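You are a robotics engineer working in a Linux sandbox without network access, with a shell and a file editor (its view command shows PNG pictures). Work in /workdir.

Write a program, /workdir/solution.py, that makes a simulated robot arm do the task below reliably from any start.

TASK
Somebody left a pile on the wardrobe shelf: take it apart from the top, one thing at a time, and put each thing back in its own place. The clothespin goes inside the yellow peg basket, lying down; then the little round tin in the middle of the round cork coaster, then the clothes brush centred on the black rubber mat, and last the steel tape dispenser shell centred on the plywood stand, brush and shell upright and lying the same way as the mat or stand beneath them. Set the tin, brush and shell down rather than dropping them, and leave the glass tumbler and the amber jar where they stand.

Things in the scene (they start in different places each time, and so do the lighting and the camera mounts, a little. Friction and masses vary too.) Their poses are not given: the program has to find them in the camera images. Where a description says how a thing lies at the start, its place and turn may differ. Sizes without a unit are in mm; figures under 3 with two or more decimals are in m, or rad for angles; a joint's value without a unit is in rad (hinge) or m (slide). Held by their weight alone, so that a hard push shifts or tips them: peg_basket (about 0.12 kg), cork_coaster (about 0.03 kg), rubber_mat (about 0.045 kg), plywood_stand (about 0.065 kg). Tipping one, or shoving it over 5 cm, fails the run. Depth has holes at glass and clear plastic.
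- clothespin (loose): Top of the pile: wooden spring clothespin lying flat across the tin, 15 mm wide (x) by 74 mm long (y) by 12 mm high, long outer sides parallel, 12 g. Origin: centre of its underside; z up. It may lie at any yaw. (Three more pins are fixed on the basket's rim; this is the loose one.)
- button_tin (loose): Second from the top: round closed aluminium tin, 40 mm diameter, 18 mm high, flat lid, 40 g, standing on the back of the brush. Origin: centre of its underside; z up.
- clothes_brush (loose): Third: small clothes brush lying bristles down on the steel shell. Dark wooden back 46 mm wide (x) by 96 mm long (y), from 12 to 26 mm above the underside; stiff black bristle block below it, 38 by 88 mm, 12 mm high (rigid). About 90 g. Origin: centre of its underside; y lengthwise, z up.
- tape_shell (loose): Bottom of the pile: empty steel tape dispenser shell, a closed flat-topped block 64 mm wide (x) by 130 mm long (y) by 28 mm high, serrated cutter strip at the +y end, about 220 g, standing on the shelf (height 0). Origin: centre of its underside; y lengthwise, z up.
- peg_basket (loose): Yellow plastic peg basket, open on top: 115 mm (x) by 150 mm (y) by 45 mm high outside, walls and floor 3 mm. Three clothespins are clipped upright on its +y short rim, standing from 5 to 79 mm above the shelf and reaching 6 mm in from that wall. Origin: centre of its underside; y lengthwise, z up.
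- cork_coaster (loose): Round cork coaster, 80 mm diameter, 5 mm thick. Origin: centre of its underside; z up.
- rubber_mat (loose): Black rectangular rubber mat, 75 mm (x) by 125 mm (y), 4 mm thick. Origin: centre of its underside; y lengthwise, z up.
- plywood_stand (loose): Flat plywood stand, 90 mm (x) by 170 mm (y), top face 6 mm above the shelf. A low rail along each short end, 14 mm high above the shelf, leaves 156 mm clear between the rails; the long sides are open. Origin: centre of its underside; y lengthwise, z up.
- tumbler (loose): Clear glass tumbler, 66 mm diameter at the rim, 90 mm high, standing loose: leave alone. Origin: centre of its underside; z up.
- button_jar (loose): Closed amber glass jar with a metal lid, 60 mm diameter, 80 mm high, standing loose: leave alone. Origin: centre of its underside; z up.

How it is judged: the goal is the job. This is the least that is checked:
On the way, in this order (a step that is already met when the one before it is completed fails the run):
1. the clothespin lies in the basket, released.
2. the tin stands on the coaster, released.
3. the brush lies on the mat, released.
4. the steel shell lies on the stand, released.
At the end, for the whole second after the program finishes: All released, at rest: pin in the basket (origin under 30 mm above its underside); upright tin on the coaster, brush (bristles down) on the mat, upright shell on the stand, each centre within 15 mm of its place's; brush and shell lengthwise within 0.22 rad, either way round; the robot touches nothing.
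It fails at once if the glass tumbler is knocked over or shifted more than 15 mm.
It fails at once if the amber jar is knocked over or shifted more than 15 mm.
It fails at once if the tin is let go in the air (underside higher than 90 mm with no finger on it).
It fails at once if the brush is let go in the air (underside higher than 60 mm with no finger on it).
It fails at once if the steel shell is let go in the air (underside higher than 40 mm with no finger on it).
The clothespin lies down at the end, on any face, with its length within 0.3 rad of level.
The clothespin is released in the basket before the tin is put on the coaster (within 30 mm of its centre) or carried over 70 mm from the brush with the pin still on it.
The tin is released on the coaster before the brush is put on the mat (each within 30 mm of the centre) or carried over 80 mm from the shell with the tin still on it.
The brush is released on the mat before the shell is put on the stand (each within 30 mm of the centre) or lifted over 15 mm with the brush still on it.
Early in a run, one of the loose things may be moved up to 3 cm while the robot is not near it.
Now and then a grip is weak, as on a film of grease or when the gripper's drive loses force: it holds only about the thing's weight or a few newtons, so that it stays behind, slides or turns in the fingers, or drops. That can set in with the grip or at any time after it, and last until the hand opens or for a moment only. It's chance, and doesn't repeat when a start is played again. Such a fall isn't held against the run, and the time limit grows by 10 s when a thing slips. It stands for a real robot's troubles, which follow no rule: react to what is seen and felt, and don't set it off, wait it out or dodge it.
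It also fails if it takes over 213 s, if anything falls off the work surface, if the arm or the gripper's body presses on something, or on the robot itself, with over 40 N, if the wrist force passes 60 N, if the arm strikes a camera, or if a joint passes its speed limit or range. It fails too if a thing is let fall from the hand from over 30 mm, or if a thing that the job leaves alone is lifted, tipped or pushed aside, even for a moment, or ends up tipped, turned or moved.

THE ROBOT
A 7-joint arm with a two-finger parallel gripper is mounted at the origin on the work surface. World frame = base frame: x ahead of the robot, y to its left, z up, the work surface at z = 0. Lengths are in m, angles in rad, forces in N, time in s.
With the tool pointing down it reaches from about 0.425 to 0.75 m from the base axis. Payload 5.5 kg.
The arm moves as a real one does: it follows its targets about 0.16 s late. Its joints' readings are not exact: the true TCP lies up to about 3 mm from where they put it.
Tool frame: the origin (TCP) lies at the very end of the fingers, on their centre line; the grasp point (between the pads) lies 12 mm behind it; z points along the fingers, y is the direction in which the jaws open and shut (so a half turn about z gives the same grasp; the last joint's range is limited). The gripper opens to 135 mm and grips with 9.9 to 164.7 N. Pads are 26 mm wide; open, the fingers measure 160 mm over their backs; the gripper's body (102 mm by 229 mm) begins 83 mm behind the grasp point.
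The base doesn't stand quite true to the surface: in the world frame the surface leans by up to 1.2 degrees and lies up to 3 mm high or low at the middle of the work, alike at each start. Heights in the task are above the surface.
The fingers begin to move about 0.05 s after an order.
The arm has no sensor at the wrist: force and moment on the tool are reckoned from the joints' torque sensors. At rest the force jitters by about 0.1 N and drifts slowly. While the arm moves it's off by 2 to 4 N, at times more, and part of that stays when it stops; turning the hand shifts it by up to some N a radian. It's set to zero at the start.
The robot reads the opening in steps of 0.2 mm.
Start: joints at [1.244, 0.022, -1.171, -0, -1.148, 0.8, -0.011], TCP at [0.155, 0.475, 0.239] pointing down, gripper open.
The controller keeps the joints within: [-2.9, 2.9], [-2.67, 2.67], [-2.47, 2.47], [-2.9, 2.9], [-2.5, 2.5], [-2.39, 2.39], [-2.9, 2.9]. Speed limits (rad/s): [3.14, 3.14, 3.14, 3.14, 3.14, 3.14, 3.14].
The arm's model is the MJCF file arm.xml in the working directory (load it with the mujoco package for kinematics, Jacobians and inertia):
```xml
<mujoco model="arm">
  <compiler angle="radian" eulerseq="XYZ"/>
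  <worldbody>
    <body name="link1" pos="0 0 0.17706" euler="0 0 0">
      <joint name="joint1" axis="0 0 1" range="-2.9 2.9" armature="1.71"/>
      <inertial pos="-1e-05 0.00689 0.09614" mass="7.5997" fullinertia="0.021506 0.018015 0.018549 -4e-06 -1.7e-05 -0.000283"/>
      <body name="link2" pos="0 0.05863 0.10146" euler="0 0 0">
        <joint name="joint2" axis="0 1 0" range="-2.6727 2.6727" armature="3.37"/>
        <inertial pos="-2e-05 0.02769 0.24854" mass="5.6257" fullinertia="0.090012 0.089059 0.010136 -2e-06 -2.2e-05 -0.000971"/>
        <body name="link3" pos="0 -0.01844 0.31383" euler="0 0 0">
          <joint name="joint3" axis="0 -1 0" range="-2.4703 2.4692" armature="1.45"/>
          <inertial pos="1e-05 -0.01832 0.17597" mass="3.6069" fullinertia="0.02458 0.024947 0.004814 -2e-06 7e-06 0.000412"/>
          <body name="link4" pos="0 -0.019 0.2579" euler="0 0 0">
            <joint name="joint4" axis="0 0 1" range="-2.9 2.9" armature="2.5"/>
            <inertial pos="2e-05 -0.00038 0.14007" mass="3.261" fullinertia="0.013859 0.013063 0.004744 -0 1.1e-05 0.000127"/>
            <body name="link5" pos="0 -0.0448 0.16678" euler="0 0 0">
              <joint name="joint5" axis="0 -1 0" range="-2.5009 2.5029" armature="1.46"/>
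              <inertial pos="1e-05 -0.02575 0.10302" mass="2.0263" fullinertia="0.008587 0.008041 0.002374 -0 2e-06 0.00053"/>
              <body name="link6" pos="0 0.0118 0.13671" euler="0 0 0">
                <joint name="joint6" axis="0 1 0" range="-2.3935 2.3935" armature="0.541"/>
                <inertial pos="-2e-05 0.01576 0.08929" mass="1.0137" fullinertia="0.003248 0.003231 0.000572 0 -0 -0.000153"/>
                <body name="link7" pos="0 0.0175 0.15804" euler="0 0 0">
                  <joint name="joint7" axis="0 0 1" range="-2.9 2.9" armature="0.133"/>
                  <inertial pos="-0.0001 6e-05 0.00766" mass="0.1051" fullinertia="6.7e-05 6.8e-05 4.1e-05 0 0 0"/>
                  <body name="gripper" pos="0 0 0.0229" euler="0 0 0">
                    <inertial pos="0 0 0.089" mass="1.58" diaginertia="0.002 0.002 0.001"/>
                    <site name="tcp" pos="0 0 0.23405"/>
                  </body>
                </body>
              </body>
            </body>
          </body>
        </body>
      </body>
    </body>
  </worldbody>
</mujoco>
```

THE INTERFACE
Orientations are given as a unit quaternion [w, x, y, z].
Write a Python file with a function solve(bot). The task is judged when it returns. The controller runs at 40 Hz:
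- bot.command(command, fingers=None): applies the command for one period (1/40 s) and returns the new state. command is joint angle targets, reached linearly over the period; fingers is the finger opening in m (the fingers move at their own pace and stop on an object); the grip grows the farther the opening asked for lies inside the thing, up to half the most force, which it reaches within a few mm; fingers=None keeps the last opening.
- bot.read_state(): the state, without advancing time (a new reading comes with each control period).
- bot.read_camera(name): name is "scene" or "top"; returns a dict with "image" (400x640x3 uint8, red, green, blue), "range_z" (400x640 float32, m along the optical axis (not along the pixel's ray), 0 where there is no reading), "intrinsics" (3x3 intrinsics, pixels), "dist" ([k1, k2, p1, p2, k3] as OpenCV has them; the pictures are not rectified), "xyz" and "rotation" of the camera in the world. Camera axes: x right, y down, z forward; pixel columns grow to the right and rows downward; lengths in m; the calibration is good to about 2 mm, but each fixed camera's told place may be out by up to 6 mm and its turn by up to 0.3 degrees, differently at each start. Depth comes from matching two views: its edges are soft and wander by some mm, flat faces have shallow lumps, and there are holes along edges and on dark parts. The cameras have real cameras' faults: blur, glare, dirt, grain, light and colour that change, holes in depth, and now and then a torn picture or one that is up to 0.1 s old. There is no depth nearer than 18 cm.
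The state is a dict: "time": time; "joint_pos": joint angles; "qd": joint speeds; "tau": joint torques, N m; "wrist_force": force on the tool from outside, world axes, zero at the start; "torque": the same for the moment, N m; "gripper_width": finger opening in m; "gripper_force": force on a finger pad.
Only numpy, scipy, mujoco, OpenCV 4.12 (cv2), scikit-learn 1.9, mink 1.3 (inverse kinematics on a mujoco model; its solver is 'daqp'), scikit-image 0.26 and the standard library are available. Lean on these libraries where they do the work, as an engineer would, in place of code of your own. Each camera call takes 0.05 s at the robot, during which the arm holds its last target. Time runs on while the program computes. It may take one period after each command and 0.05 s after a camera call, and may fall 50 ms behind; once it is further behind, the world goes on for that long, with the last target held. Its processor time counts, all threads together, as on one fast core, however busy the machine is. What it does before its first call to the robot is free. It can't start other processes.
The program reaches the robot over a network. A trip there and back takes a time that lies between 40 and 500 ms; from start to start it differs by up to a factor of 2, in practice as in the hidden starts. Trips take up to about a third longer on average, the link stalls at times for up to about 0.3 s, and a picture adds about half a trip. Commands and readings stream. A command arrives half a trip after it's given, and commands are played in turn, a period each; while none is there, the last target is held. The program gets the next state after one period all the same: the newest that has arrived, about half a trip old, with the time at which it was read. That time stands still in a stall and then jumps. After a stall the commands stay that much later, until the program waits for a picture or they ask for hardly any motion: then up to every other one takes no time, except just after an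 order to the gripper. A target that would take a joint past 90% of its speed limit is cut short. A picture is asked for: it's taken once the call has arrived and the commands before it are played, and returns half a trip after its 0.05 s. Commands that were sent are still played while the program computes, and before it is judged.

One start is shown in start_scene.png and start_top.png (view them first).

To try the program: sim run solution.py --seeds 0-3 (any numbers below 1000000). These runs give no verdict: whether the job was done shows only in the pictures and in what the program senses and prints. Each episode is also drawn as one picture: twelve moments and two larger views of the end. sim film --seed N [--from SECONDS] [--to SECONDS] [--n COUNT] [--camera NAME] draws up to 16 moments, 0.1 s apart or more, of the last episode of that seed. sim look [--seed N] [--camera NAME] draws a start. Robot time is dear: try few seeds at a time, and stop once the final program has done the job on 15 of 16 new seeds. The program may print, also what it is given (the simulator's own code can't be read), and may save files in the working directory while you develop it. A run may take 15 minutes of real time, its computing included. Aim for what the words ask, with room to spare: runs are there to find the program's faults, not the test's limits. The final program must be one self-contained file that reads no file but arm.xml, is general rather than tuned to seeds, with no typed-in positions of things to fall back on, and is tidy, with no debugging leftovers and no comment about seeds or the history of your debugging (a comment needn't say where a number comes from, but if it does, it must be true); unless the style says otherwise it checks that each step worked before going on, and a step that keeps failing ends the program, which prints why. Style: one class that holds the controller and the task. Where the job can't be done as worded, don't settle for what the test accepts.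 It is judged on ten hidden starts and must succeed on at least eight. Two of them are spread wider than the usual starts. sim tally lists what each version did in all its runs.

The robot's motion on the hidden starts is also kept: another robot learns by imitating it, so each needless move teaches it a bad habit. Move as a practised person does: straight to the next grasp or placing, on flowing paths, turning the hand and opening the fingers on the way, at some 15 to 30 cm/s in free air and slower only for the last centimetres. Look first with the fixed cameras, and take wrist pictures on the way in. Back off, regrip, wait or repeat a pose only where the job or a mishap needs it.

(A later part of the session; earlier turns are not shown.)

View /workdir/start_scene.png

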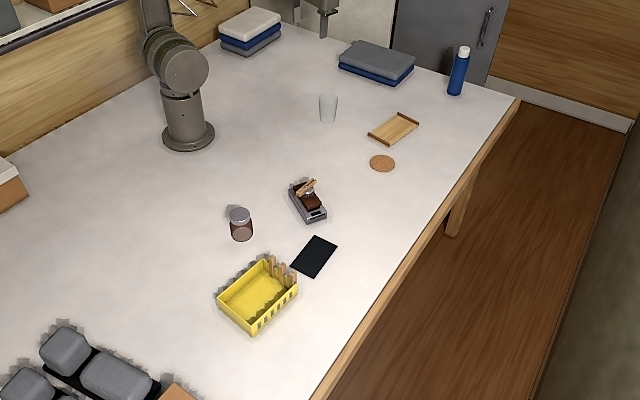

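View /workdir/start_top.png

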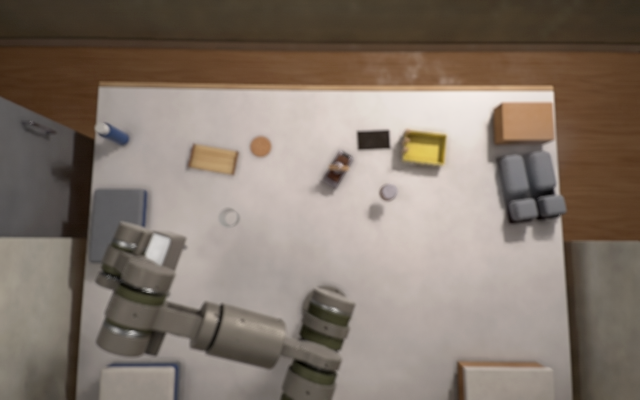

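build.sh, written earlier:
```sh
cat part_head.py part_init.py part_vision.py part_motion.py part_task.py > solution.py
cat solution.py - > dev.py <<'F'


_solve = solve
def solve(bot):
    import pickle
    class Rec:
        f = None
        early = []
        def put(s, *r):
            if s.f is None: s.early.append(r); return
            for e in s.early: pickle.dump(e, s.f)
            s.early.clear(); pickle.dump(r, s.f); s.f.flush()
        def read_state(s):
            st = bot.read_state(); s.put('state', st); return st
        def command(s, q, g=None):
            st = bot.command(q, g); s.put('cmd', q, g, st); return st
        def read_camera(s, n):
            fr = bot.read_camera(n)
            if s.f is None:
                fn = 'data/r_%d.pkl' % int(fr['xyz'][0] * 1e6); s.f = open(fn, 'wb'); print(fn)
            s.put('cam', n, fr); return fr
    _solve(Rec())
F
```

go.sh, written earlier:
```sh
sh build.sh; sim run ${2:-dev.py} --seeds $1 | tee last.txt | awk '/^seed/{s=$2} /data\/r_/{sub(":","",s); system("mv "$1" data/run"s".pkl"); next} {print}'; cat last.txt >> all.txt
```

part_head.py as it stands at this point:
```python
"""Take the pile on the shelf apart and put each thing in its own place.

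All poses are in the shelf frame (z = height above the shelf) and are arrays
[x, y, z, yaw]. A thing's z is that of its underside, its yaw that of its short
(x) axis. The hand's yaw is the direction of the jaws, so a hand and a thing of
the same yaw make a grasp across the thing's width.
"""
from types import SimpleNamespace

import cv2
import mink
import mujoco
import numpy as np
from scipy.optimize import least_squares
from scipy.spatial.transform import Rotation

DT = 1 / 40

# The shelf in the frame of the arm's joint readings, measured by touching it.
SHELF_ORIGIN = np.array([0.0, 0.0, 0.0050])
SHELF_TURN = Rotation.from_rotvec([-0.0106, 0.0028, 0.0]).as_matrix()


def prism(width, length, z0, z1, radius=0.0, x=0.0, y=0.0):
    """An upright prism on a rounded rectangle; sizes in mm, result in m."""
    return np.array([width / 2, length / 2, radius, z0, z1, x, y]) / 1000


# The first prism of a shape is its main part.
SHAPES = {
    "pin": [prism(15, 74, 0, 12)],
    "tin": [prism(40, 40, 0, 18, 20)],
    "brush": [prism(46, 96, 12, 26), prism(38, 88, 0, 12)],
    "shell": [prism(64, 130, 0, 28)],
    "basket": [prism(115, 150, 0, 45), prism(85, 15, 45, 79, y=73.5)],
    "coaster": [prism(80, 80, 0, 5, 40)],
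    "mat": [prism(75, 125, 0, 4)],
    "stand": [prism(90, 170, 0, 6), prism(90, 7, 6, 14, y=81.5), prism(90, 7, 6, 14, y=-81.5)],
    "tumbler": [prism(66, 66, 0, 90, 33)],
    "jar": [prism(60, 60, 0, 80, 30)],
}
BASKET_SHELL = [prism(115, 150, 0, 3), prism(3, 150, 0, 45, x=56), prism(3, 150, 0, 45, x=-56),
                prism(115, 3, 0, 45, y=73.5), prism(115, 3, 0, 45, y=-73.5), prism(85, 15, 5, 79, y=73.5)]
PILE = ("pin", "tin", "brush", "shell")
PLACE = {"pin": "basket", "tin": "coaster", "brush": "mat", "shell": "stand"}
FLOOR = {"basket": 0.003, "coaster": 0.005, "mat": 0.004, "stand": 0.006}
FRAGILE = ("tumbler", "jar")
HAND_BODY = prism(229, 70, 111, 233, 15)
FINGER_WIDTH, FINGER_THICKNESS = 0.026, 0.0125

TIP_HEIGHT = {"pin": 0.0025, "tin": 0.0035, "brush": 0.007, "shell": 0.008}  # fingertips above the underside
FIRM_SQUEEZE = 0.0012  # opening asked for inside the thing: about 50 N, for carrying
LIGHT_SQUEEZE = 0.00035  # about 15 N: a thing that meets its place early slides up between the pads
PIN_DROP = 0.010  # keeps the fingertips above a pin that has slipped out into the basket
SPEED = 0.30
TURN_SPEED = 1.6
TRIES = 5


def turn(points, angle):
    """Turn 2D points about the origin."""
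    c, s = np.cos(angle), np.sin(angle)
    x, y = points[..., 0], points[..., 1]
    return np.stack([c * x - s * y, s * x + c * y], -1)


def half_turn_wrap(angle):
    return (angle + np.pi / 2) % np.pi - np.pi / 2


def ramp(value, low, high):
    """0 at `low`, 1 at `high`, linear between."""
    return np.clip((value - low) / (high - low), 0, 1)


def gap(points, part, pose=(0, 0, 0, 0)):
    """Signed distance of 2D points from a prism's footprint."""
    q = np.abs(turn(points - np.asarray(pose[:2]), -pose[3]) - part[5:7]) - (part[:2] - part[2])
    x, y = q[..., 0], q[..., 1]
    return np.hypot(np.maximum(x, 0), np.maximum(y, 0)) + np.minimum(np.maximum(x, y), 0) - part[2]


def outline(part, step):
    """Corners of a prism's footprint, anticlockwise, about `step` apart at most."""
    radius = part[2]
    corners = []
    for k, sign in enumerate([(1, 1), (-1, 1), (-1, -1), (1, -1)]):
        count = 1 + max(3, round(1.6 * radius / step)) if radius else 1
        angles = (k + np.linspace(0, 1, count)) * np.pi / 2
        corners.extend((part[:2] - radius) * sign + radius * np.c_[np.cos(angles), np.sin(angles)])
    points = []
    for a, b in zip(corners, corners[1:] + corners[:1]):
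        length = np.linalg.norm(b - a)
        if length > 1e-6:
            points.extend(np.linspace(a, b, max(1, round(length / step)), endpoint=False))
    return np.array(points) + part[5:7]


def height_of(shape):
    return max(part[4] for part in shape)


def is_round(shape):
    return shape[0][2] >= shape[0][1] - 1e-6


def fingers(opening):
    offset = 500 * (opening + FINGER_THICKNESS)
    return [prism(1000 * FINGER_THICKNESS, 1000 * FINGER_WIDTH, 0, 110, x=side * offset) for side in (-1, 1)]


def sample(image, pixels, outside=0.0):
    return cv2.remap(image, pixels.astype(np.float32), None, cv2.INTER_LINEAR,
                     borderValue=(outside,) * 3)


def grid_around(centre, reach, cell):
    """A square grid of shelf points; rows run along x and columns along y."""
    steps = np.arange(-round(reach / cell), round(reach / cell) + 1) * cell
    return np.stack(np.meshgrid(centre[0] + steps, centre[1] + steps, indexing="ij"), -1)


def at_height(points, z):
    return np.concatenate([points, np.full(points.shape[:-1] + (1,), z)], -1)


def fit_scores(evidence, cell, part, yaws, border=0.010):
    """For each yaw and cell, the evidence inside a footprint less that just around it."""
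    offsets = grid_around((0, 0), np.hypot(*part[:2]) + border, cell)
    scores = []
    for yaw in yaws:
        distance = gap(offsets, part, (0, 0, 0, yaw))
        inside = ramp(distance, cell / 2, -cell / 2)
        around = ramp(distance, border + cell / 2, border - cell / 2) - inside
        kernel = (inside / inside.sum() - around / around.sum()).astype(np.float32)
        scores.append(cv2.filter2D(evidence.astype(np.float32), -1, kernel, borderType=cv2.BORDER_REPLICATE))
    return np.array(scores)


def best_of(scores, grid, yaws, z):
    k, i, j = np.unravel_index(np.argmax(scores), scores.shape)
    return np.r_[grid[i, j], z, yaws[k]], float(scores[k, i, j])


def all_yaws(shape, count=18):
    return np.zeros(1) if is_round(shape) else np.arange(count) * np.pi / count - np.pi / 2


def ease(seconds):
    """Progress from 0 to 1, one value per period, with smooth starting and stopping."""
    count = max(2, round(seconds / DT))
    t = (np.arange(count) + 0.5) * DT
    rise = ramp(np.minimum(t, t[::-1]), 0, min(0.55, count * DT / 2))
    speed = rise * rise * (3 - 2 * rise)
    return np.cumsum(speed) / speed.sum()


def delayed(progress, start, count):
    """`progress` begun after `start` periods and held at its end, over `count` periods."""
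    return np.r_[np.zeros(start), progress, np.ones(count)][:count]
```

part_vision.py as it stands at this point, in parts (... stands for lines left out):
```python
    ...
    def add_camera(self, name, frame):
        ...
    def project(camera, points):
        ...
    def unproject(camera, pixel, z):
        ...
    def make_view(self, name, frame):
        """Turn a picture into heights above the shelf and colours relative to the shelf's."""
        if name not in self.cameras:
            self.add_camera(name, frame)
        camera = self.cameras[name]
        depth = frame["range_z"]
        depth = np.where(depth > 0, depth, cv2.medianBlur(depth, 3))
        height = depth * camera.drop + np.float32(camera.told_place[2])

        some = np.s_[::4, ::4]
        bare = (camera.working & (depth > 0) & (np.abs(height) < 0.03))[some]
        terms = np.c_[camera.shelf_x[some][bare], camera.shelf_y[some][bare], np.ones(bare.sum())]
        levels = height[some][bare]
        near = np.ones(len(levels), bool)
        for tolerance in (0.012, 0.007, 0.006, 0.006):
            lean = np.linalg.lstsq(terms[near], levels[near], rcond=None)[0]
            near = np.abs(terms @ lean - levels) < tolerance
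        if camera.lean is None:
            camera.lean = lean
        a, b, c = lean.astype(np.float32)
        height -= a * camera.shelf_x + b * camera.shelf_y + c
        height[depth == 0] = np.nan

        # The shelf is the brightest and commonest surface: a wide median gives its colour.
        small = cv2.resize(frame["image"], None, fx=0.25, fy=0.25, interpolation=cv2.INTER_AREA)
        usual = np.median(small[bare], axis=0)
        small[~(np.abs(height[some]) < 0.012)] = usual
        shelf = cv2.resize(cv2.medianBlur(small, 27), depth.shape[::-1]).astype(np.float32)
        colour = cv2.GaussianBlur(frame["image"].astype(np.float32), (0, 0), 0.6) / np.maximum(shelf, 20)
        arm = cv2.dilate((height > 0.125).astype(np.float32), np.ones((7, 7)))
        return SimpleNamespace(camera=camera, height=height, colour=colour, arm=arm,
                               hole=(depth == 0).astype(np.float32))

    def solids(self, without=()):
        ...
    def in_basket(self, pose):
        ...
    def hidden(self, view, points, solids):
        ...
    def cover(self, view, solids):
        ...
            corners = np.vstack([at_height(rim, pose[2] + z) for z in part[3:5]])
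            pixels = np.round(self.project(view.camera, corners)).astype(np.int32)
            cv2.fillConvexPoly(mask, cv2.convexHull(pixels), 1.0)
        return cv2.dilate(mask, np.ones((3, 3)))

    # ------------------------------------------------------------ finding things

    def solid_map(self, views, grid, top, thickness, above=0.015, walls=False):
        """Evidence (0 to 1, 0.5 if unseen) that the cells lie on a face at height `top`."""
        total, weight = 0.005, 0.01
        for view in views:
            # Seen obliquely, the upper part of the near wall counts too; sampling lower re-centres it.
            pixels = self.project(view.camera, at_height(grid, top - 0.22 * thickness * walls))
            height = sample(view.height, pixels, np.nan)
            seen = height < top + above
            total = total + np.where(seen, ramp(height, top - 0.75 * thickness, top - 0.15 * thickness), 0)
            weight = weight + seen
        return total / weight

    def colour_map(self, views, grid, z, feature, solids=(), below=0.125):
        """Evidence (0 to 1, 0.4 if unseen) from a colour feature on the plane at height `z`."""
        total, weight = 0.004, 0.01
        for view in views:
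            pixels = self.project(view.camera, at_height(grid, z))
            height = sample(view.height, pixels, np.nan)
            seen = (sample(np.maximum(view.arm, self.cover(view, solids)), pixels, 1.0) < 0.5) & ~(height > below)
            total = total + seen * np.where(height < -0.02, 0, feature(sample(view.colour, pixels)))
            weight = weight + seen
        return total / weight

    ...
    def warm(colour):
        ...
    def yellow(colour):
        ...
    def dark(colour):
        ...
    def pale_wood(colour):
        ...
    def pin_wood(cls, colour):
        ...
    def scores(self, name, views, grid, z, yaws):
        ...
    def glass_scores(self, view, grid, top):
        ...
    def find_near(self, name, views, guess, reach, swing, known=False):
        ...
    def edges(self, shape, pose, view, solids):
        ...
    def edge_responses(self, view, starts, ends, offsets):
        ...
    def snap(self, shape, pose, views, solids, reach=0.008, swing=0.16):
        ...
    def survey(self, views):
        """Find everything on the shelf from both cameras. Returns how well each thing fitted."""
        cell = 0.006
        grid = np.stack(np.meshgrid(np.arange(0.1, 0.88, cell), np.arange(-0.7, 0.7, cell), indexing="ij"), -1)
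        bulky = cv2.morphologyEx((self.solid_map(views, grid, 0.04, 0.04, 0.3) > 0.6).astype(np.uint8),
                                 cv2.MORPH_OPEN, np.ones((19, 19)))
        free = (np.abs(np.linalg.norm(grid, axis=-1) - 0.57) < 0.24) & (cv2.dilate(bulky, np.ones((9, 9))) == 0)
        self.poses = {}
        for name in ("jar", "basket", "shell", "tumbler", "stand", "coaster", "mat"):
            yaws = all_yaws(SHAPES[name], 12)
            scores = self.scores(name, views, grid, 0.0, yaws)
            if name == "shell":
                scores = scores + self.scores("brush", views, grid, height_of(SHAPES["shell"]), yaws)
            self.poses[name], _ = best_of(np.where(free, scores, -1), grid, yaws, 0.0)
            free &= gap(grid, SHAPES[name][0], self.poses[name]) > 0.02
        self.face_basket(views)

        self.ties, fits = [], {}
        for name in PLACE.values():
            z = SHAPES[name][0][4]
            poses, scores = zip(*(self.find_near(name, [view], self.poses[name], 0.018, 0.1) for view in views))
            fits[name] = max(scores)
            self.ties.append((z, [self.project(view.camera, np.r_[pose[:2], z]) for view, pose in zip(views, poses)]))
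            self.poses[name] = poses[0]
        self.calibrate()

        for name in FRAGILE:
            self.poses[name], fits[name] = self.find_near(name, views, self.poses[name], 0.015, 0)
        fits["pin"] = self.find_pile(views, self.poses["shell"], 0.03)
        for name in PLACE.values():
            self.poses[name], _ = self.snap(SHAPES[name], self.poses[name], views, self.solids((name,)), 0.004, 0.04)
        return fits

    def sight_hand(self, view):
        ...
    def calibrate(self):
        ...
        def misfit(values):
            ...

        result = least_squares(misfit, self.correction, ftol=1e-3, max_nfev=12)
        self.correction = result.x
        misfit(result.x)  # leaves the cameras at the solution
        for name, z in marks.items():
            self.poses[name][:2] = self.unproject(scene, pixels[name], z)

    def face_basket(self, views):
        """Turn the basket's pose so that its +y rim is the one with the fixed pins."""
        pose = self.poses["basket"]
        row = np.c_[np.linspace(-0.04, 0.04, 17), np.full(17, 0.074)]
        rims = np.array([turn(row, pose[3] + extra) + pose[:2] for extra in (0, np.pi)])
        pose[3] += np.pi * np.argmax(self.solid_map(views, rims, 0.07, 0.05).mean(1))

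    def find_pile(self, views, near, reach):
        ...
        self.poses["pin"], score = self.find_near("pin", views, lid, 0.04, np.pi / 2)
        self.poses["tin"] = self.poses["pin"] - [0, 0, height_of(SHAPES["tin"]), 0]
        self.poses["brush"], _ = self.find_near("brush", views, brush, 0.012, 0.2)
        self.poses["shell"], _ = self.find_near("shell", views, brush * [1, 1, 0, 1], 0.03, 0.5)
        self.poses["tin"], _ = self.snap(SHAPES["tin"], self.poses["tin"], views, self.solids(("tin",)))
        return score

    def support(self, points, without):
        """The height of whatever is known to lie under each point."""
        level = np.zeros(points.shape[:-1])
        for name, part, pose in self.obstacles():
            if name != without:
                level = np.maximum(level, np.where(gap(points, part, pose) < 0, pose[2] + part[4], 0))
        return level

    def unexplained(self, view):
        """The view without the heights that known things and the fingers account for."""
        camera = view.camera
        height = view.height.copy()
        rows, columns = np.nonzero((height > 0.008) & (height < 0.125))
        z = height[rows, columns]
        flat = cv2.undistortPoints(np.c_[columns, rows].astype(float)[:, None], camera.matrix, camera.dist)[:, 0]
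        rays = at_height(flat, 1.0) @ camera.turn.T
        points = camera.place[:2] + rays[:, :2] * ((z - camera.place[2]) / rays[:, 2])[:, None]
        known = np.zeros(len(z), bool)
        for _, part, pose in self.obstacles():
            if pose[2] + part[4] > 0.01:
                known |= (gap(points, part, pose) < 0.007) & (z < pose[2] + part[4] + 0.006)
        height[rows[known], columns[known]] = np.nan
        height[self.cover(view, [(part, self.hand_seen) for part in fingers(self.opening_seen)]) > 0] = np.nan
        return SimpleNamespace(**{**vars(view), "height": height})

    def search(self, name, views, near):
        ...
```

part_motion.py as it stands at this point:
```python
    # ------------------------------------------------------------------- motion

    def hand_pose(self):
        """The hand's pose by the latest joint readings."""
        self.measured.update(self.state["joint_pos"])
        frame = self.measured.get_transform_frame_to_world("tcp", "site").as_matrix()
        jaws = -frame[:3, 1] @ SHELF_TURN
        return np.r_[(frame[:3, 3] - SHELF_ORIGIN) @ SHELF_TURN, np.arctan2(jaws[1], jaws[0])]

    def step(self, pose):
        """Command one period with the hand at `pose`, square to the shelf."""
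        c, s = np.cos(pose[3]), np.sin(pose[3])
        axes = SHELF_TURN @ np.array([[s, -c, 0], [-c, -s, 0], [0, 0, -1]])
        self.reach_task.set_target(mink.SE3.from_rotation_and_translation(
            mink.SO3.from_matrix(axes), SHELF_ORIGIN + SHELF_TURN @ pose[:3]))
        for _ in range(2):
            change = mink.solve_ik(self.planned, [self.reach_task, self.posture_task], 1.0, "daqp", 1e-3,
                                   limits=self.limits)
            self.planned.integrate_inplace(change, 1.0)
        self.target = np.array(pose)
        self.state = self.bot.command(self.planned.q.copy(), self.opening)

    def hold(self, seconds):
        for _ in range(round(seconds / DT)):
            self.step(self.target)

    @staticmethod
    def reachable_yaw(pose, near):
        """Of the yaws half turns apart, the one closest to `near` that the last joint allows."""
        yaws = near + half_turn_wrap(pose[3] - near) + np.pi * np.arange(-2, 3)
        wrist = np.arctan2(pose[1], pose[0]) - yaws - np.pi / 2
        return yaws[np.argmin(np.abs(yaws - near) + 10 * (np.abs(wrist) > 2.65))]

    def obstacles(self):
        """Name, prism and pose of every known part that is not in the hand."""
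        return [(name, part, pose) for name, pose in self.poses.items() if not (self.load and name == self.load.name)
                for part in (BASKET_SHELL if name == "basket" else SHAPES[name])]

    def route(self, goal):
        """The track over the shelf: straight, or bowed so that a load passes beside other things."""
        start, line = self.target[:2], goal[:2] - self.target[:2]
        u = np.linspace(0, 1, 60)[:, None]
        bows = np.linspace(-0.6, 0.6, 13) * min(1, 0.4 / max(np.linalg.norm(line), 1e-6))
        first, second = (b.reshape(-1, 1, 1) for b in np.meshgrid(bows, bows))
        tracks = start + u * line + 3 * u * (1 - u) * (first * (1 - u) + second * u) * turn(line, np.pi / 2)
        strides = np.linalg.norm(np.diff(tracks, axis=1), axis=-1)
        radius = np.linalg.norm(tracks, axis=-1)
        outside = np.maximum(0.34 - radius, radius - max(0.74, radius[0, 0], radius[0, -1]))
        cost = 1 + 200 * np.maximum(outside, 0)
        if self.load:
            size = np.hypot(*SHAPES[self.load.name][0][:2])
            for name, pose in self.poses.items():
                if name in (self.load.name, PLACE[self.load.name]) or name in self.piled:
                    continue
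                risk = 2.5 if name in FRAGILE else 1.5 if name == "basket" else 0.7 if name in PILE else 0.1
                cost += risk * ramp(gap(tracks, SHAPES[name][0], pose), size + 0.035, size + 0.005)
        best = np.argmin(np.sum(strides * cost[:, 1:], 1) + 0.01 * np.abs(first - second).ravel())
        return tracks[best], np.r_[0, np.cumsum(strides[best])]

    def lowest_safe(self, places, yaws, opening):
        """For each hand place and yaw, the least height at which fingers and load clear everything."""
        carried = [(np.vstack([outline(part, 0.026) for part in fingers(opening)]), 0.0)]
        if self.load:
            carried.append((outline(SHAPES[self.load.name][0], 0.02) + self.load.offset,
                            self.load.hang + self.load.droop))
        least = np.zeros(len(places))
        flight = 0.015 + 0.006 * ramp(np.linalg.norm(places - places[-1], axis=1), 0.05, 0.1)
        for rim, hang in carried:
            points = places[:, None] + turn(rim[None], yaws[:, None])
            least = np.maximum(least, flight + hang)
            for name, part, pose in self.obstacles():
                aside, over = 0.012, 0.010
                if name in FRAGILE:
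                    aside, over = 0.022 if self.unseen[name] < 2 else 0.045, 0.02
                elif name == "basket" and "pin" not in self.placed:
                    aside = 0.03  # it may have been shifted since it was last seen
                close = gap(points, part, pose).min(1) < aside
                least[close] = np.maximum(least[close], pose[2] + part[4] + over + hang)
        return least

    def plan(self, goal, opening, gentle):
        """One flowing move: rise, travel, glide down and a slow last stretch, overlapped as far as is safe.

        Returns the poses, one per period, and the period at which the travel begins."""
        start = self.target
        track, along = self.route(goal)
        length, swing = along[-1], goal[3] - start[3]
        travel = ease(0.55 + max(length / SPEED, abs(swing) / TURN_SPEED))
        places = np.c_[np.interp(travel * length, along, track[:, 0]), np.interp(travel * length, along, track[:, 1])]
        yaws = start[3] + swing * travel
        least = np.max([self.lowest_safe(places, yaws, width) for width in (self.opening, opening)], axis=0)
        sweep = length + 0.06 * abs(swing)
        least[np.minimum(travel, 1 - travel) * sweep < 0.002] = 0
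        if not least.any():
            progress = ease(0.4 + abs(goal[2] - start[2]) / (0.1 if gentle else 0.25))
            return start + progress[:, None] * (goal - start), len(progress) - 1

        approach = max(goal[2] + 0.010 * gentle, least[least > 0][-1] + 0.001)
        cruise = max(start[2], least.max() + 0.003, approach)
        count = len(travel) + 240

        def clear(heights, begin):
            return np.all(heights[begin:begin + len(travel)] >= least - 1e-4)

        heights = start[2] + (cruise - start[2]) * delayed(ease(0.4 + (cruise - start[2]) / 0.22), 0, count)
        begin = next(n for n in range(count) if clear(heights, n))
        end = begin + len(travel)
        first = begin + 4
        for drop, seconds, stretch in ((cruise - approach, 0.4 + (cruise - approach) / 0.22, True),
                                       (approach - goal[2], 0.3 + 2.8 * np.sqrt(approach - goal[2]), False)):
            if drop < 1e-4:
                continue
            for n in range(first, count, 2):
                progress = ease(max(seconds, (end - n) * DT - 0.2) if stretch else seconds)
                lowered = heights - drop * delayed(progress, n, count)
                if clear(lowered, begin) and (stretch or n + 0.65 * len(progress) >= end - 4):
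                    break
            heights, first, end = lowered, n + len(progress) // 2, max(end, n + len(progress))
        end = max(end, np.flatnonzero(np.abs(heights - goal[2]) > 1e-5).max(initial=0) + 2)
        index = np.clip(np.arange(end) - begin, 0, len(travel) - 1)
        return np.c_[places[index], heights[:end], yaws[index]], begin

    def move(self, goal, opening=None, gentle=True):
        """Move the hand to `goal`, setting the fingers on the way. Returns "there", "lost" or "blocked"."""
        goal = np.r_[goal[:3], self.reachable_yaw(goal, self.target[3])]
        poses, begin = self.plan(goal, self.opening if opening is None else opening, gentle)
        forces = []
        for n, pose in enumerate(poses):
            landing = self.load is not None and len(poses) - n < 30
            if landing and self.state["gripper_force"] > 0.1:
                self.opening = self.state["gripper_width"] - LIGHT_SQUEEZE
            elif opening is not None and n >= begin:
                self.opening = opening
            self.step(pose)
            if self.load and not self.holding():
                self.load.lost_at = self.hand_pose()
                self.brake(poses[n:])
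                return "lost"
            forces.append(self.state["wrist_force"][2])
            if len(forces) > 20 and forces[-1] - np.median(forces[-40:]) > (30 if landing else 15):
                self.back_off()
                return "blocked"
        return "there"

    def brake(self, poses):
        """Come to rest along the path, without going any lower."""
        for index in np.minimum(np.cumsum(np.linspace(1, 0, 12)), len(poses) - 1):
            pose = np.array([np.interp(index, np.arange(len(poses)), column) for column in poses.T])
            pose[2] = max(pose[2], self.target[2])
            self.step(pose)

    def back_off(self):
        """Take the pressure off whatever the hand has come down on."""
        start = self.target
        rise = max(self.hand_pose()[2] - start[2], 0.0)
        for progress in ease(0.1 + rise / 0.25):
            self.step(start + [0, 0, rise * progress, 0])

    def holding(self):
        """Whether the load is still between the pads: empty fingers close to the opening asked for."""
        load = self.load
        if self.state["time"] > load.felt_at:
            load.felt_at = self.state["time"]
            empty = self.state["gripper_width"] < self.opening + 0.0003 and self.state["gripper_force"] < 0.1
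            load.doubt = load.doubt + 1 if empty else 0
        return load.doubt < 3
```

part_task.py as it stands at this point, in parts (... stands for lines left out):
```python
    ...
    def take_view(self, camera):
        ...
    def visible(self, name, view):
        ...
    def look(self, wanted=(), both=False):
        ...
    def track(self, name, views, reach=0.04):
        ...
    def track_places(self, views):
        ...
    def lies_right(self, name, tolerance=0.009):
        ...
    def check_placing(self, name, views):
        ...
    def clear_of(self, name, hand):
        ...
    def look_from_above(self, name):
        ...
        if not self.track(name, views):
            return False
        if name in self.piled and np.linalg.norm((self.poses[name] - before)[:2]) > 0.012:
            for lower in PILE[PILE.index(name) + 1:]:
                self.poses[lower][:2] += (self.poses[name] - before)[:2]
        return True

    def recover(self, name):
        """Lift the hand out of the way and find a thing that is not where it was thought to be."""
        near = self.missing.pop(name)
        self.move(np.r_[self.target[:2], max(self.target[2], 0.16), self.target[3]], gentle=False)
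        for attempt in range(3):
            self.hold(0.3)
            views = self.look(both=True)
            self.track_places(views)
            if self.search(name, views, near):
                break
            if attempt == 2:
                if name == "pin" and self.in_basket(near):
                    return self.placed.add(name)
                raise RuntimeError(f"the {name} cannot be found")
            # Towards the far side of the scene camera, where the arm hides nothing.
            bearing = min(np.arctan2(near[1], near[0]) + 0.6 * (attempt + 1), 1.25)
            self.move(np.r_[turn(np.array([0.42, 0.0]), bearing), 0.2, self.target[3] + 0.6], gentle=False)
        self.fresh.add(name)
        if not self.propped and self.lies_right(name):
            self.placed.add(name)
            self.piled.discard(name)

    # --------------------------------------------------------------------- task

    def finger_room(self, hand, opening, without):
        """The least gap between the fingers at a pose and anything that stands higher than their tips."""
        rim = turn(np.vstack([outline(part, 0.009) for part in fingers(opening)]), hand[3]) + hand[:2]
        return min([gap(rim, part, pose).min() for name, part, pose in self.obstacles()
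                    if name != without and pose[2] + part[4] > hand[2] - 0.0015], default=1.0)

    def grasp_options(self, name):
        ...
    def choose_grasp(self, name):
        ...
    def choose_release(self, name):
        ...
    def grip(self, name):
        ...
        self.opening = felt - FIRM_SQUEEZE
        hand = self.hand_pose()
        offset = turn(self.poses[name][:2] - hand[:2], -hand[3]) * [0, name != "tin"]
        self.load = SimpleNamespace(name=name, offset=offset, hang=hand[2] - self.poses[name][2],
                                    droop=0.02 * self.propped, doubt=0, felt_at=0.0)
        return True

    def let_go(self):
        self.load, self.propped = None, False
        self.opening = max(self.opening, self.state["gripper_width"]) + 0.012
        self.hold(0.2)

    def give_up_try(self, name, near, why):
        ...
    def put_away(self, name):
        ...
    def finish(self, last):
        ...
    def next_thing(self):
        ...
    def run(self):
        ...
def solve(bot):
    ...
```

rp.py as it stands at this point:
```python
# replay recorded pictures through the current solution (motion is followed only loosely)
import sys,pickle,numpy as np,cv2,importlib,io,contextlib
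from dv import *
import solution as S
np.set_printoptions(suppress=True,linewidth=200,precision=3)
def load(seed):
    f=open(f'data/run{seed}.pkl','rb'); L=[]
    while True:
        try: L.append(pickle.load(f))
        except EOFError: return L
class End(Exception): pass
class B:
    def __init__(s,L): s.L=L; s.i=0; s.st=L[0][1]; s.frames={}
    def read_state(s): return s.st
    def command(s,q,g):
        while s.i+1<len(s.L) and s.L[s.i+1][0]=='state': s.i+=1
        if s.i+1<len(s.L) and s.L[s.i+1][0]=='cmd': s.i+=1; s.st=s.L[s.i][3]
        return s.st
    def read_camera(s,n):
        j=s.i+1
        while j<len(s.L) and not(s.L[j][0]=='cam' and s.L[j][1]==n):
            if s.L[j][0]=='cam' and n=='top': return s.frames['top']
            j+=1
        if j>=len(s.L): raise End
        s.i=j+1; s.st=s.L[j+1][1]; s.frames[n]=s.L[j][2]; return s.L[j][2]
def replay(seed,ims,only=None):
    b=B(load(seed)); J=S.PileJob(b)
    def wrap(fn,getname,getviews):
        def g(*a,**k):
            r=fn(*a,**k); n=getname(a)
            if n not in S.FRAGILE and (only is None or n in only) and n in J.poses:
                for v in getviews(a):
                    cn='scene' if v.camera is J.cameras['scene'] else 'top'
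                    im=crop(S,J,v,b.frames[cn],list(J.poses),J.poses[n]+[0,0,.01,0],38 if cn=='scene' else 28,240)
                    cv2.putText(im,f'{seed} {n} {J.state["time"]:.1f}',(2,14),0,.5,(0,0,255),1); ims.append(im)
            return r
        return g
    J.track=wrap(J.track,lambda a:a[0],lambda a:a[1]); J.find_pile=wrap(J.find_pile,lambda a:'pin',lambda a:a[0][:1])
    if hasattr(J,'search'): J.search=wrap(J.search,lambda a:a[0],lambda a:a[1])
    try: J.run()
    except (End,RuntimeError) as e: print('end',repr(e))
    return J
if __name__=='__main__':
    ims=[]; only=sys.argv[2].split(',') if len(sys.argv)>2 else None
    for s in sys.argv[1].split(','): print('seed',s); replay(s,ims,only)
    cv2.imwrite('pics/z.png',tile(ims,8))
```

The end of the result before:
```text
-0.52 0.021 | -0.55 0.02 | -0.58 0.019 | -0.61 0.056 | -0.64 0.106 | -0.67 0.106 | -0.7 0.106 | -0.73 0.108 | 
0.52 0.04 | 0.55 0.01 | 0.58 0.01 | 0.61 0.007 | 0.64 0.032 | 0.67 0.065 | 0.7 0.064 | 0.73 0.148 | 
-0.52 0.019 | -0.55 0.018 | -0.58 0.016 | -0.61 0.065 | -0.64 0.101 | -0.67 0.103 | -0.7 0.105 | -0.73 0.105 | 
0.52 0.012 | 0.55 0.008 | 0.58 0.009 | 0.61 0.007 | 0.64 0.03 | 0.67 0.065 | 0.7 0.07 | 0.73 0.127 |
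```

```bash
cd /workdir; python - <<'E'
def rep(s,a,b,n=1):
    assert s.count(a)>=1,a
    return s.replace(a,b)
s=open('part_head.py').read()
s=rep(s,"PIN_DROP =","WEAK_FORCE = 8.0  # below the gripper's least force: the grip has not taken\nPIN_DROP =")
open('part_head.py','w').write(s)

s=open('part_vision.py').read()
s=rep(s,'''                               hole=(depth == 0).astype(np.float32))''','''                               hole=(depth == 0).astype(np.float32), explained=None)''')
a=s.index("    def solid_map("); b=s.index("    def colour_map(")
s=s[:a]+'''    def solid_map(self, views, grid, top, thickness, above=0.015, walls=False):
        """Evidence from 0 to 1 that the cells lie on a face at height `top`."""
        searching = views[0].explained is not None
        total, weight = 0.0025 if searching else 0.005, 0.01
        for view in views:
            # Seen obliquely, the upper part of the near wall counts too; sampling lower re-centres it.
            pixels = self.project(view.camera, at_height(grid, top - 0.22 * thickness * walls))
            height = sample(view.height, pixels, np.nan)
            solid = ramp(height, top - 0.75 * thickness, top - 0.15 * thickness)
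            seen = height < top + above
            if searching:
                seen &= (solid < 0.3) | (sample(view.explained, pixels) < 0.5)
            total = total + np.where(seen, solid, 0)
            weight = weight + seen
        return total / weight

'''+s[b:]
a=s.index("    def unexplained("); b=s.index("    def face_basket") if s.index("    def face_basket")>s.index("    def unexplained(") else len(s)
s=s[:a]+'''    def explain(self, view):
        """A copy of the view with the pixels marked whose heights the known things account for."""
        camera = view.camera
        rows, columns = np.nonzero((view.height > 0.008) & (view.height < 0.125))
        z = view.height[rows, columns]
        flat = cv2.undistortPoints(np.c_[columns, rows].astype(float)[:, None], camera.matrix, camera.dist)[:, 0]
        rays = at_height(flat, 1.0) @ camera.turn.T
        points = camera.place[:2] + rays[:, :2] * ((z - camera.place[2]) / rays[:, 2])[:, None]
        known = np.zeros(len(z), bool)
        for _, part, pose in self.obstacles():
            if pose[2] + part[4] > 0.01:
                known |= (gap(points, part, pose) < 0.007) & (z < pose[2] + part[4] + 0.006)
        explained = view.arm.copy()
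        explained[rows[known], columns[known]] = 1
        return SimpleNamespace(**{**vars(view), "explained": explained})

    def search(self, name, views, near, reach):
        """Find a thing that may lie anywhere around `near`, on the shelf or on something else.

        Returns its pose, the score, and how far it stands above what seems to lie under it."""
        shape, thickness = SHAPES[name], height_of(SHAPES[name])
        views = [self.explain(view) for view in views]
        grid = grid_around(near, reach, 0.004)
        under = self.support(grid)
        highest = cv2.dilate(under, np.ones((int(shape[0][1] / 0.002) | 1,) * 2))
        allowed = (np.abs(np.linalg.norm(grid, axis=-1) - 0.54) < 0.28) & (np.abs(grid[..., 1]) < 0.59)
        for other in FRAGILE:
            allowed &= gap(grid, SHAPES[other][0], self.poses[other]) > 0.7 * shape[0][0]
        doubt = 0.12 * np.linalg.norm(grid - near[:2], axis=-1) / reach
        yaws = all_yaws(shape, 12)
        options = []
        for z in {0.003, 0.015} | {round(z, 3) for z in np.unique(under) if 0.02 < z < 0.075}:
            possible = allowed & (under < z + 0.008) & (highest > z - 0.008)
            if possible.any():
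                scores = self.scores(name, views, grid, z, yaws) - doubt
                options.append(best_of(np.where(possible, scores, -1), grid, yaws, z))
        guess, _ = max(options, key=lambda option: option[1])

        # Its height is that of what it lies on, unless the depth shows it to be propped up.
        middle = turn(grid_around((0, 0), 1, 0.25) * np.minimum(0.45 * shape[0][:2], 0.012), guess[3]) + guess[:2]
        face = at_height(middle, guess[2] + thickness)
        tops = np.ravel([sample(view.height, self.project(view.camera, face), np.nan) for view in views])
        tops = tops[tops < guess[2] + thickness + 0.03]
        level = np.median(tops) - thickness if len(tops) > 20 else guess[2]
        floors = np.unique(self.support(middle))
        floor = floors[np.argmin(np.abs(floors - level - 0.003))]
        propped = level - floor if level - floor > 0.006 else 0.0
        guess[2] = floor + propped
        pose, score = self.find_near(name, views, guess, 0.015, 0.3)
        self.note("search", name, pose, score, level, floor)
        return pose, score, propped
'''+s[b:]
s=rep(s,'''    def support(self, points, without):''','''    def support(self, points):''')
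s=rep(s,'''        for name, part, pose in self.obstacles():
            if name != without:
                level =''','''        for _, part, pose in self.obstacles():
            level =''')
s=rep(s,'''            self.ties.append((z, [self.project(view.camera, np.r_[pose[:2], z]) for view, pose in zip(views, poses)]))
            self.poses[name] = poses[0]
''','''            self.poses[name] = poses[0 if scores[0] > 0.25 else np.argmax(scores)]
            if min(scores) > 0.25 and min(self.visible(name, view) for view in views) > 0.5:
                pixels = [self.project(view.camera, np.r_[pose[:2], z]) for view, pose in zip(views, poses)]
                self.ties.append((z, pixels))
''')
open('part_vision.py','w').write(s)

s=open('part_motion.py').read()
s=rep(s,'''        cost = 1 + 200 * np.maximum(outside, 0)
''','''        beside = np.abs(tracks[..., 1]) - max(0.5, abs(start[1]), abs(goal[1]))
        cost = 1 + 200 * np.maximum(np.maximum(outside, beside), 0)
''')
s=rep(s,'''        sweep = length''','''        if self.load:
            # Straight up at first, so that a thing that stays behind is not dragged off its seat.
            near_start = travel * length < 0.01
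            grip_depth = height_of(SHAPES[self.load.name]) - self.load.hang
            least[near_start] = np.maximum(least[near_start], start[2] + grip_depth + 0.002)
        sweep = length''')
open('part_motion.py','w').write(s)

s=open('part_task.py').read()
a=s.index("    def recover("); b=s.index("    # -------",a)
s=s[:a]+'''    def recover(self, name):
        """Lift the hand out of the way and find a thing that is not where it was thought to be."""
        near = self.missing.pop(name)
        self.move(np.r_[self.target[:2], max(self.target[2], 0.16), self.target[3]], gentle=False)
        for attempt, (reach, least_score) in enumerate([(0.25, 0.4), (0.3, 0.3), (0.6, 0.22)]):
            if attempt:
                # Towards the robot's left, where the arm hides the thing from neither camera.
                bearing = min(np.arctan2(near[1], near[0]) + 0.6 * attempt, 1.3)
                self.move(np.r_[turn(np.array([0.42, 0.0]), bearing), 0.2, self.target[3] + 0.6], gentle=False)
            self.hold(0.25)
            views = self.look(both=True)
            self.track_places(views)
            pose, score, propped = self.search(name, views, near, reach)
            if score > least_score * (0.7 if name == "pin" else 1):
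                break
        else:
            raise RuntimeError(f"the {name} cannot be found")
        if name == "tin" and propped > 0.014:
            raise RuntimeError("the tin has come to rest on its edge")
        self.poses[name], self.propped = pose, propped > 0
        self.fresh.add(name)
        if not propped and self.lies_right(name):
            self.placed.add(name)
            self.piled.discard(name)

'''+s[b:]
a=s.index("    def grip("); b=s.index("    def let_go")
s=s[:a]+'''    def feel_grip(self, width):
        """Wait for the fingers to stop on something about `width` wide. Returns whether they did."""
        for _ in range(30):
            self.step(self.target)
            if self.opening + 0.0005 < self.state["gripper_width"] < width + 0.002 and self.state["gripper_force"] > 0:
                return True
        return False

    def grip(self, name):
        """Close on a thing, using the moment to look at its place and at the last thing put away.

        Returns whether it is held."""
        width = 2 * SHAPES[name][0][0]
        closed = (height_of(SHAPES[name]) if name == "pin" else width) - 0.002  # a fallen pin may lie on its side
        self.opening = closed
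        self.hold(0.3)
        unchecked = [other for other in PILE[1:] if other in self.placed - self.checked]
        views = self.look([PLACE[name]] + unchecked)
        self.track(PLACE[name], views)
        for other in unchecked:
            self.check_placing(other, views)
        if not self.feel_grip(width):
            return False
        if self.state["gripper_force"] < WEAK_FORCE:
            print(f"The grip on the {name} feels weak; gripping again.")
            self.opening = width + 0.008
            for _ in range(40):
                self.step(self.target)
                if self.state["gripper_width"] > width + 0.002:
                    break
            self.opening = closed
            if not self.feel_grip(width):
                return False
            self.hold(0.1)
        self.note("grip", name, self.state["gripper_width"], self.state["gripper_force"])
        self.opening = self.state["gripper_width"] - FIRM_SQUEEZE
        hand = self.hand_pose()
        offset = turn(self.poses[name][:2] - hand[:2], -hand[3]) * [0, name != "tin"]
        self.load = SimpleNamespace(name=name, offset=offset, hang=hand[2] - self.poses[name][2],
                                    droop=0.02 * self.propped, doubt=0, felt_at=0.0, lost_at=None)
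        return True

'''+s[b:]
open('part_task.py','w').write(s)
s=open('build.sh').read()
s=rep(s,"if self.load: self.load.lost_at","if out != 'lost': self.load.lost_at")
s=rep(s,"    g[2] = max(self.support(pts, n).max() + self.load.hang + .004, self.support(tips, n)","    g[2] = max(self.support(pts).max() + self.load.hang + .004, self.support(tips)")
open('build.sh','w').write(s)
s=open('rp.py').read()
s=s.replace("    if hasattr(J,'search'): J.search=wrap(J.search,lambda a:a[0],lambda a:a[1])\n","""    se=J.search
    def search(n,views,*a):
        r=se(n,views,*a); J.poses[n]=r[0]; wrap(lambda *a:0,lambda a:n,lambda a:views)(); del J.poses[n]; return r
    J.search=search
""")
open('rp.py','w').write(s)
E
sh build.sh; export OPENBLAS_NUM_THREADS=1; python fake.py | head -4; sh go.sh 12-15 inj.py | grep -v ' hand '
```

```text
0 24.3 plan s 0.016 qd [0.875 0.849 0.817 0.005 0.401 0.41  1.677] q7 2.41 acc 1.13 err [-0.055  0.042  0.008]
1 19.4 plan s 0.013 qd [0.742 0.707 0.728 0.007 0.323 0.314 1.529] q7 2.24 acc 1.16 err [-0.037 -0.028  0.013]
2 21.5 plan s 0.014 qd [0.617 0.64  0.639 0.006 0.282 0.29  0.859] q7 2.45 acc 1.14 err [0.05  0.004 0.035]
3 20.3 plan s 0.013 qd [0.723 0.828 0.909 0.006 0.348 0.435 2.014] q7 2.05 acc 1.14 err [-0.092 -0.001  0.003]
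seed 12: ran (15.37 s, 2.38 s of it while the program computed)
  peaks (forces smoothed over 0.04 s; joint_speed as a share of its limit): {'wrist_N': 2.11, 'joint_speed': 0.36}
  printed:
      0.87 {'basket': 0.67, 'coaster': 0.85, 'mat': 0.86, 'stand': 0.81, 'tumbler': 1.13, 'jar': 0.75, 'pin': 0.19}
      4.89 track pin [0.9167] 0.1303 [-0.8  1.2  0.   0. ]
    The pin is not where it was; looking for it again.
      6.85 track coaster [1. 0.] 0.8263 [20.6  8.2  0.   0. ]
      6.85 search pin [ 0.5567 -0.0336  0.072   0.5889] 0.0645 0.065 0.072
     10.06 search pin [ 0.5563 -0.034   0.072   0.6034] 0.1475 0.0673 0.072
     13.01 search pin [ 0.5471 -0.0198  0.072   0.5874] 0.1108 0.064 0.072
    Stopped: the pin cannot be found
seed 13: ran (66.57 s, 2.63 s of it while the program computed)
  peaks (forces smoothed over 0.04 s; joint_speed as a share of its limit): {'wrist_N': 19.19, 'joint_speed': 0.55}
  printed:
      0.78 {'basket': 0.63, 'coaster': 0.83, 'mat': 0.91, 'stand': 0.74, 'tumbler': 1.13, 'jar': 0.72, 'pin': 0.33}
      5.69 track pin [0.8333] 0.4371 [0. 0. 0. 0.]
      7.79 grip pin 0.0143 82.3576
    INJECT pin [ 0.598 -0.154  0.01   0.929] there
    The pin slipped out of the fingers; looking for it again.
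     12.88 track stand [0.5882 0.3235] 0.6959 [ 15.  -20.1   0.  -14.7]
     12.88 search pin [ 0.5972 -0.1542  0.004   0.8894] 0.3888 0.0014 0.004
     16.11 grip pin 0.0143 82.2558
     18.92 released pin there [ 8.1743 -0.3375  1.5585]
     19.38 track tin [1.] 0.7264 [0. 0. 0. 0.]
     23.48 grip tin 0.039 45.8775
    INJECT tin [ 0.588 -0.311  0.058 -3.544] there
    The tin slipped out of the fingers; looking for it again.
     27.28 search tin [ 0.5577 -0.2785  0.      0.    ] 0.7502 0.0018 0.0
     27.28 check tin 676.7438 0.0
     29.85 grip tin 0.039 45.974
     33.87 released tin there [ 8.0968 -0.1606  1.1963]
     34.33 track brush [1.] 0.7496 [0. 0. 0. 0.]
     39.37 track tin [1. 1.] 0.553 [ 2.6 -1.4  0.   0. ]
     39.37 check tin 2.953 0.0
     39.57 grip brush 0.0457 70.4048
    INJECT brush [ 0.674 -0.313  0.039 -4.765] there
    The brush slipped out of the fingers; looking for it again.
     44.27 search brush [ 0.6713 -0.3167  0.028  -1.6155] 0.6687 0.0282 0.028
     44.27 check brush 207.5519 1.5421
     47.24 grip brush 0.0457 70.7493
     49.75 released brush there [ 0.5977 -0.5592  0.6864]
     50.22 track shell [1.] 0.6452 [0. 0. 0. 0.]
     53.61 track brush [0.3889 1.    ] 0.6672 [ 1.5 -2.9  0.  18. ]
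     53.61 check brush 4.2202 0.002
     53.78 grip shell 0.0638 74.2168
    INJECT shell [ 0.641 -0.249  0.012 -0.207] there
    The shell slipped out of the fingers; looking for it again.
     57.83 search shell [ 0.6396 -0.25    0.     -0.2025] 0.7226 -0.0006 0.0
     57.83 check shell 228.6005 0.2078
     61.23 grip shell 0.0638 76.0872
     63.46 released shell there [ 1.5933 -0.1054 -2.076 ]
     64.98 track tin [1.] 0.5835 [1.5 0.  0.  0. ]
     64.98 check tin 4.3324 0.0
     64.98 track brush [1.] 0.6845 [  0.    1.5   0.  -20. ]
     64.98 check brush 4.3829 0.012
     64.98 track shell [0.8846] 0.5303 [-0.5  0.   0.   0. ]
     64.98 check shell 0.5 0.0
    Done: everything is in its place.
seed 14: ran (62.15 s, 2.45 s of it while the program computed)
  peaks (forces smoothed over 0.04 s; joint_speed as a share of its limit): {'wrist_N': 6.12, 'joint_speed': 0.54}
  printed:
      1.02 {'basket': 0.56, 'coaster': 0.83, 'mat': 0.86, 'stand': 0.81, 'tumbler': 1.12, 'jar': 0.73, 'pin': 0.32}
      5.61 track pin [1.] 0.4406 [-0.5  0.5  0.   0. ]
      7.75 grip pin 0.0143 82.3504
    INJECT pin [ 0.55  -0.385  0.01  -0.394] there
    The pin slipped out of the fingers; looking for it again.
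     12.62 track stand [1. 1.] 0.699 [-15.    4.3   0.    0. ]
     12.62 search pin [ 0.5526 -0.3879  0.003  -0.3618] 0.6554 0.0027 0.003
     14.94 track tin [0.75] 0.5527 [2.  0.5 0.  0. ]
     17.05 grip tin 0.039 46.0588
    INJECT tin [ 0.534 -0.048  0.008 -0.418] there
    The tin slipped out of the fingers; looking for it again.
     21.43 search tin [ 0.5386 -0.0486  0.      0.    ] 0.5838 0.0037 0.0
     21.43 check tin 112.8369 0.0
    The grip on the tin feels weak; gripping again.
     26.31 grip tin 0.039 45.7356
     28.18 released tin there [-1.6426 -0.5689  0.0395]
     28.75 track brush [1.] 0.7299 [  0.5   0.6   0.  -42. ]
     32.56 track tin [0.5833 1.    ] 0.5336 [2. 1. 0. 0.]
     32.56 check tin 2.2361 0.0
     32.66 grip brush 0.0457 70.4225
    INJECT brush [ 0.557 -0.055  0.011  0.044] there
    The brush slipped out of the fingers; looking for it again.
     37.10 search brush [ 0.5578 -0.0536  0.      0.0491] 0.6918 0.0014 0.0
     37.10 check brush 568.0495 0.0471
     40.36 grip brush 0.0457 70.8998
     43.73 released brush there [ 0.6995 -0.9603 -0.2162]
     44.30 track shell [1.] 0.6679 [ 0.  0.  0. 10.]
     49.39 track brush [1.] 0.5521 [4.2 0.  0.  0. ]
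     49.39 check brush 4.3174 0.0
     49.48 grip shell 0.0638 75.6327
    INJECT shell [ 0.506 -0.072  0.012  0.785] there
    The shell slipped out of the fingers; looking for it again.
     53.89 search shell [ 0.5074 -0.0767  0.      0.7854] 0.6767 -0.0038 0.0
     53.89 check shell 325.7613 0.8854
     56.55 grip shell 0.0638 74.8383
     59.17 released shell there [ 0.4127  0.0027 -1.066 ]
     60.62 track tin [1.] 0.5897 [0.5 0.5 0.  0. ]
     60.62 check tin 3.3541 0.0
     60.62 track shell [0.9231] 0.5616 [1. 0. 0. 0.]
     60.62 check shell 1.0 0.0
    Done: everything is in its place.
seed 15: ran (58.32 s, 2.64 s of it while the program computed)
  peaks (forces smoothed over 0.04 s; joint_speed as a share of its limit): {'wrist_N': 8.92, 'joint_speed': 0.62}
  printed:
      0.76 {'basket': 0.69, 'coaster': 0.84, 'mat': 0.85, 'stand': 0.82, 'tumbler': 1.14, 'jar': 0.8, 'pin': 0.3}
      4.12 track pin [1.] 0.4535 [0. 0. 0. 0.]
      6.08 grip pin 0.0143 82.3492
    INJECT pin [ 0.445 -0.218  0.007 -0.808] there
    The pin slipped out of the fingers; looking for it again.
     11.27 track coaster [1.    0.625] 0.8191 [-12. -24.   0.   0.]
     11.27 search pin [ 0.4444 -0.2176  0.     -0.8254] 0.3829 -0.0018 0.0
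     14.49 grip pin 0.0148 17.7063
     17.14 released pin there [-0.8609 -0.7452  2.8993]
     17.54 track tin [1.] 0.5484 [ 0.5 -2.   0.   0. ]
     21.44 grip tin 0.039 45.8811
    INJECT tin [ 0.562 -0.178  0.013  0.115] there
    The tin slipped out of the fingers; looking for it again.
     25.94 search tin [ 0.5573 -0.1685  0.005   0.    ] 0.7522 0.0055 0.005
     25.94 check tin 41.7456 0.0
     28.43 grip tin 0.0393 50.1993
     30.02 released tin there [-2.5043 -2.3186 11.1819]
     30.43 track brush [0.8889] 0.5912 [ -0.1   2.1   0.  -78. ]
     33.88 track tin [1.] 0.7524 [-1.5  2.   0.   0. ]
     33.88 check tin 3.3541 0.0
     33.97 grip brush 0.0457 70.4023
    INJECT brush [ 0.48   0.199  0.032 -1.592] there
    The brush slipped out of the fingers; looking for it again.
     37.80 search brush [0.4861 0.2047 0.     1.493 ] 0.5173 0.0029 0.0
     37.80 check brush 180.2506 1.1845
     40.28 grip brush 0.0457 72.5374
     42.66 released brush there [-2.0666 -3.7429  2.3746]
     43.12 track shell [1.] 0.5183 [0. 0. 0. 0.]
     46.38 track brush [1.] 0.5186 [ 4.6  0.9  0.  60. ]
     46.38 check brush 4.6011 0.07
     46.50 grip shell 0.0638 72.5623
    INJECT shell [ 0.564  0.188  0.026 -2.168] there
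    The shell slipped out of the fingers; looking for it again.
     50.29 search shell [0.5657 0.1801 0.0121 1.0205] 0.6731 0.0121 0.006
     53.20 grip shell 0.0638 76.089
     55.50 released shell there [-2.7294 -5.8647  8.2049]
     56.80 track tin [1.] 0.748 [0. 0. 0. 0.]
     56.80 check tin 3.3541 0.0
     56.80 track shell [0.9615] 0.6283 [-1.2  3.8  0.  16. ]
     56.80 check shell 3.985 0.016
    Done: everything is in its place.
seed 12 drawn, picture: /workdir/pics/film_39_12.png
seed 13 drawn, picture: /workdir/pics/film_39_13.png
seed 14 drawn, picture: /workdir/pics/film_39_14.png
seed 15 drawn, picture: /workdir/pics/film_39_15.png
4 run
```

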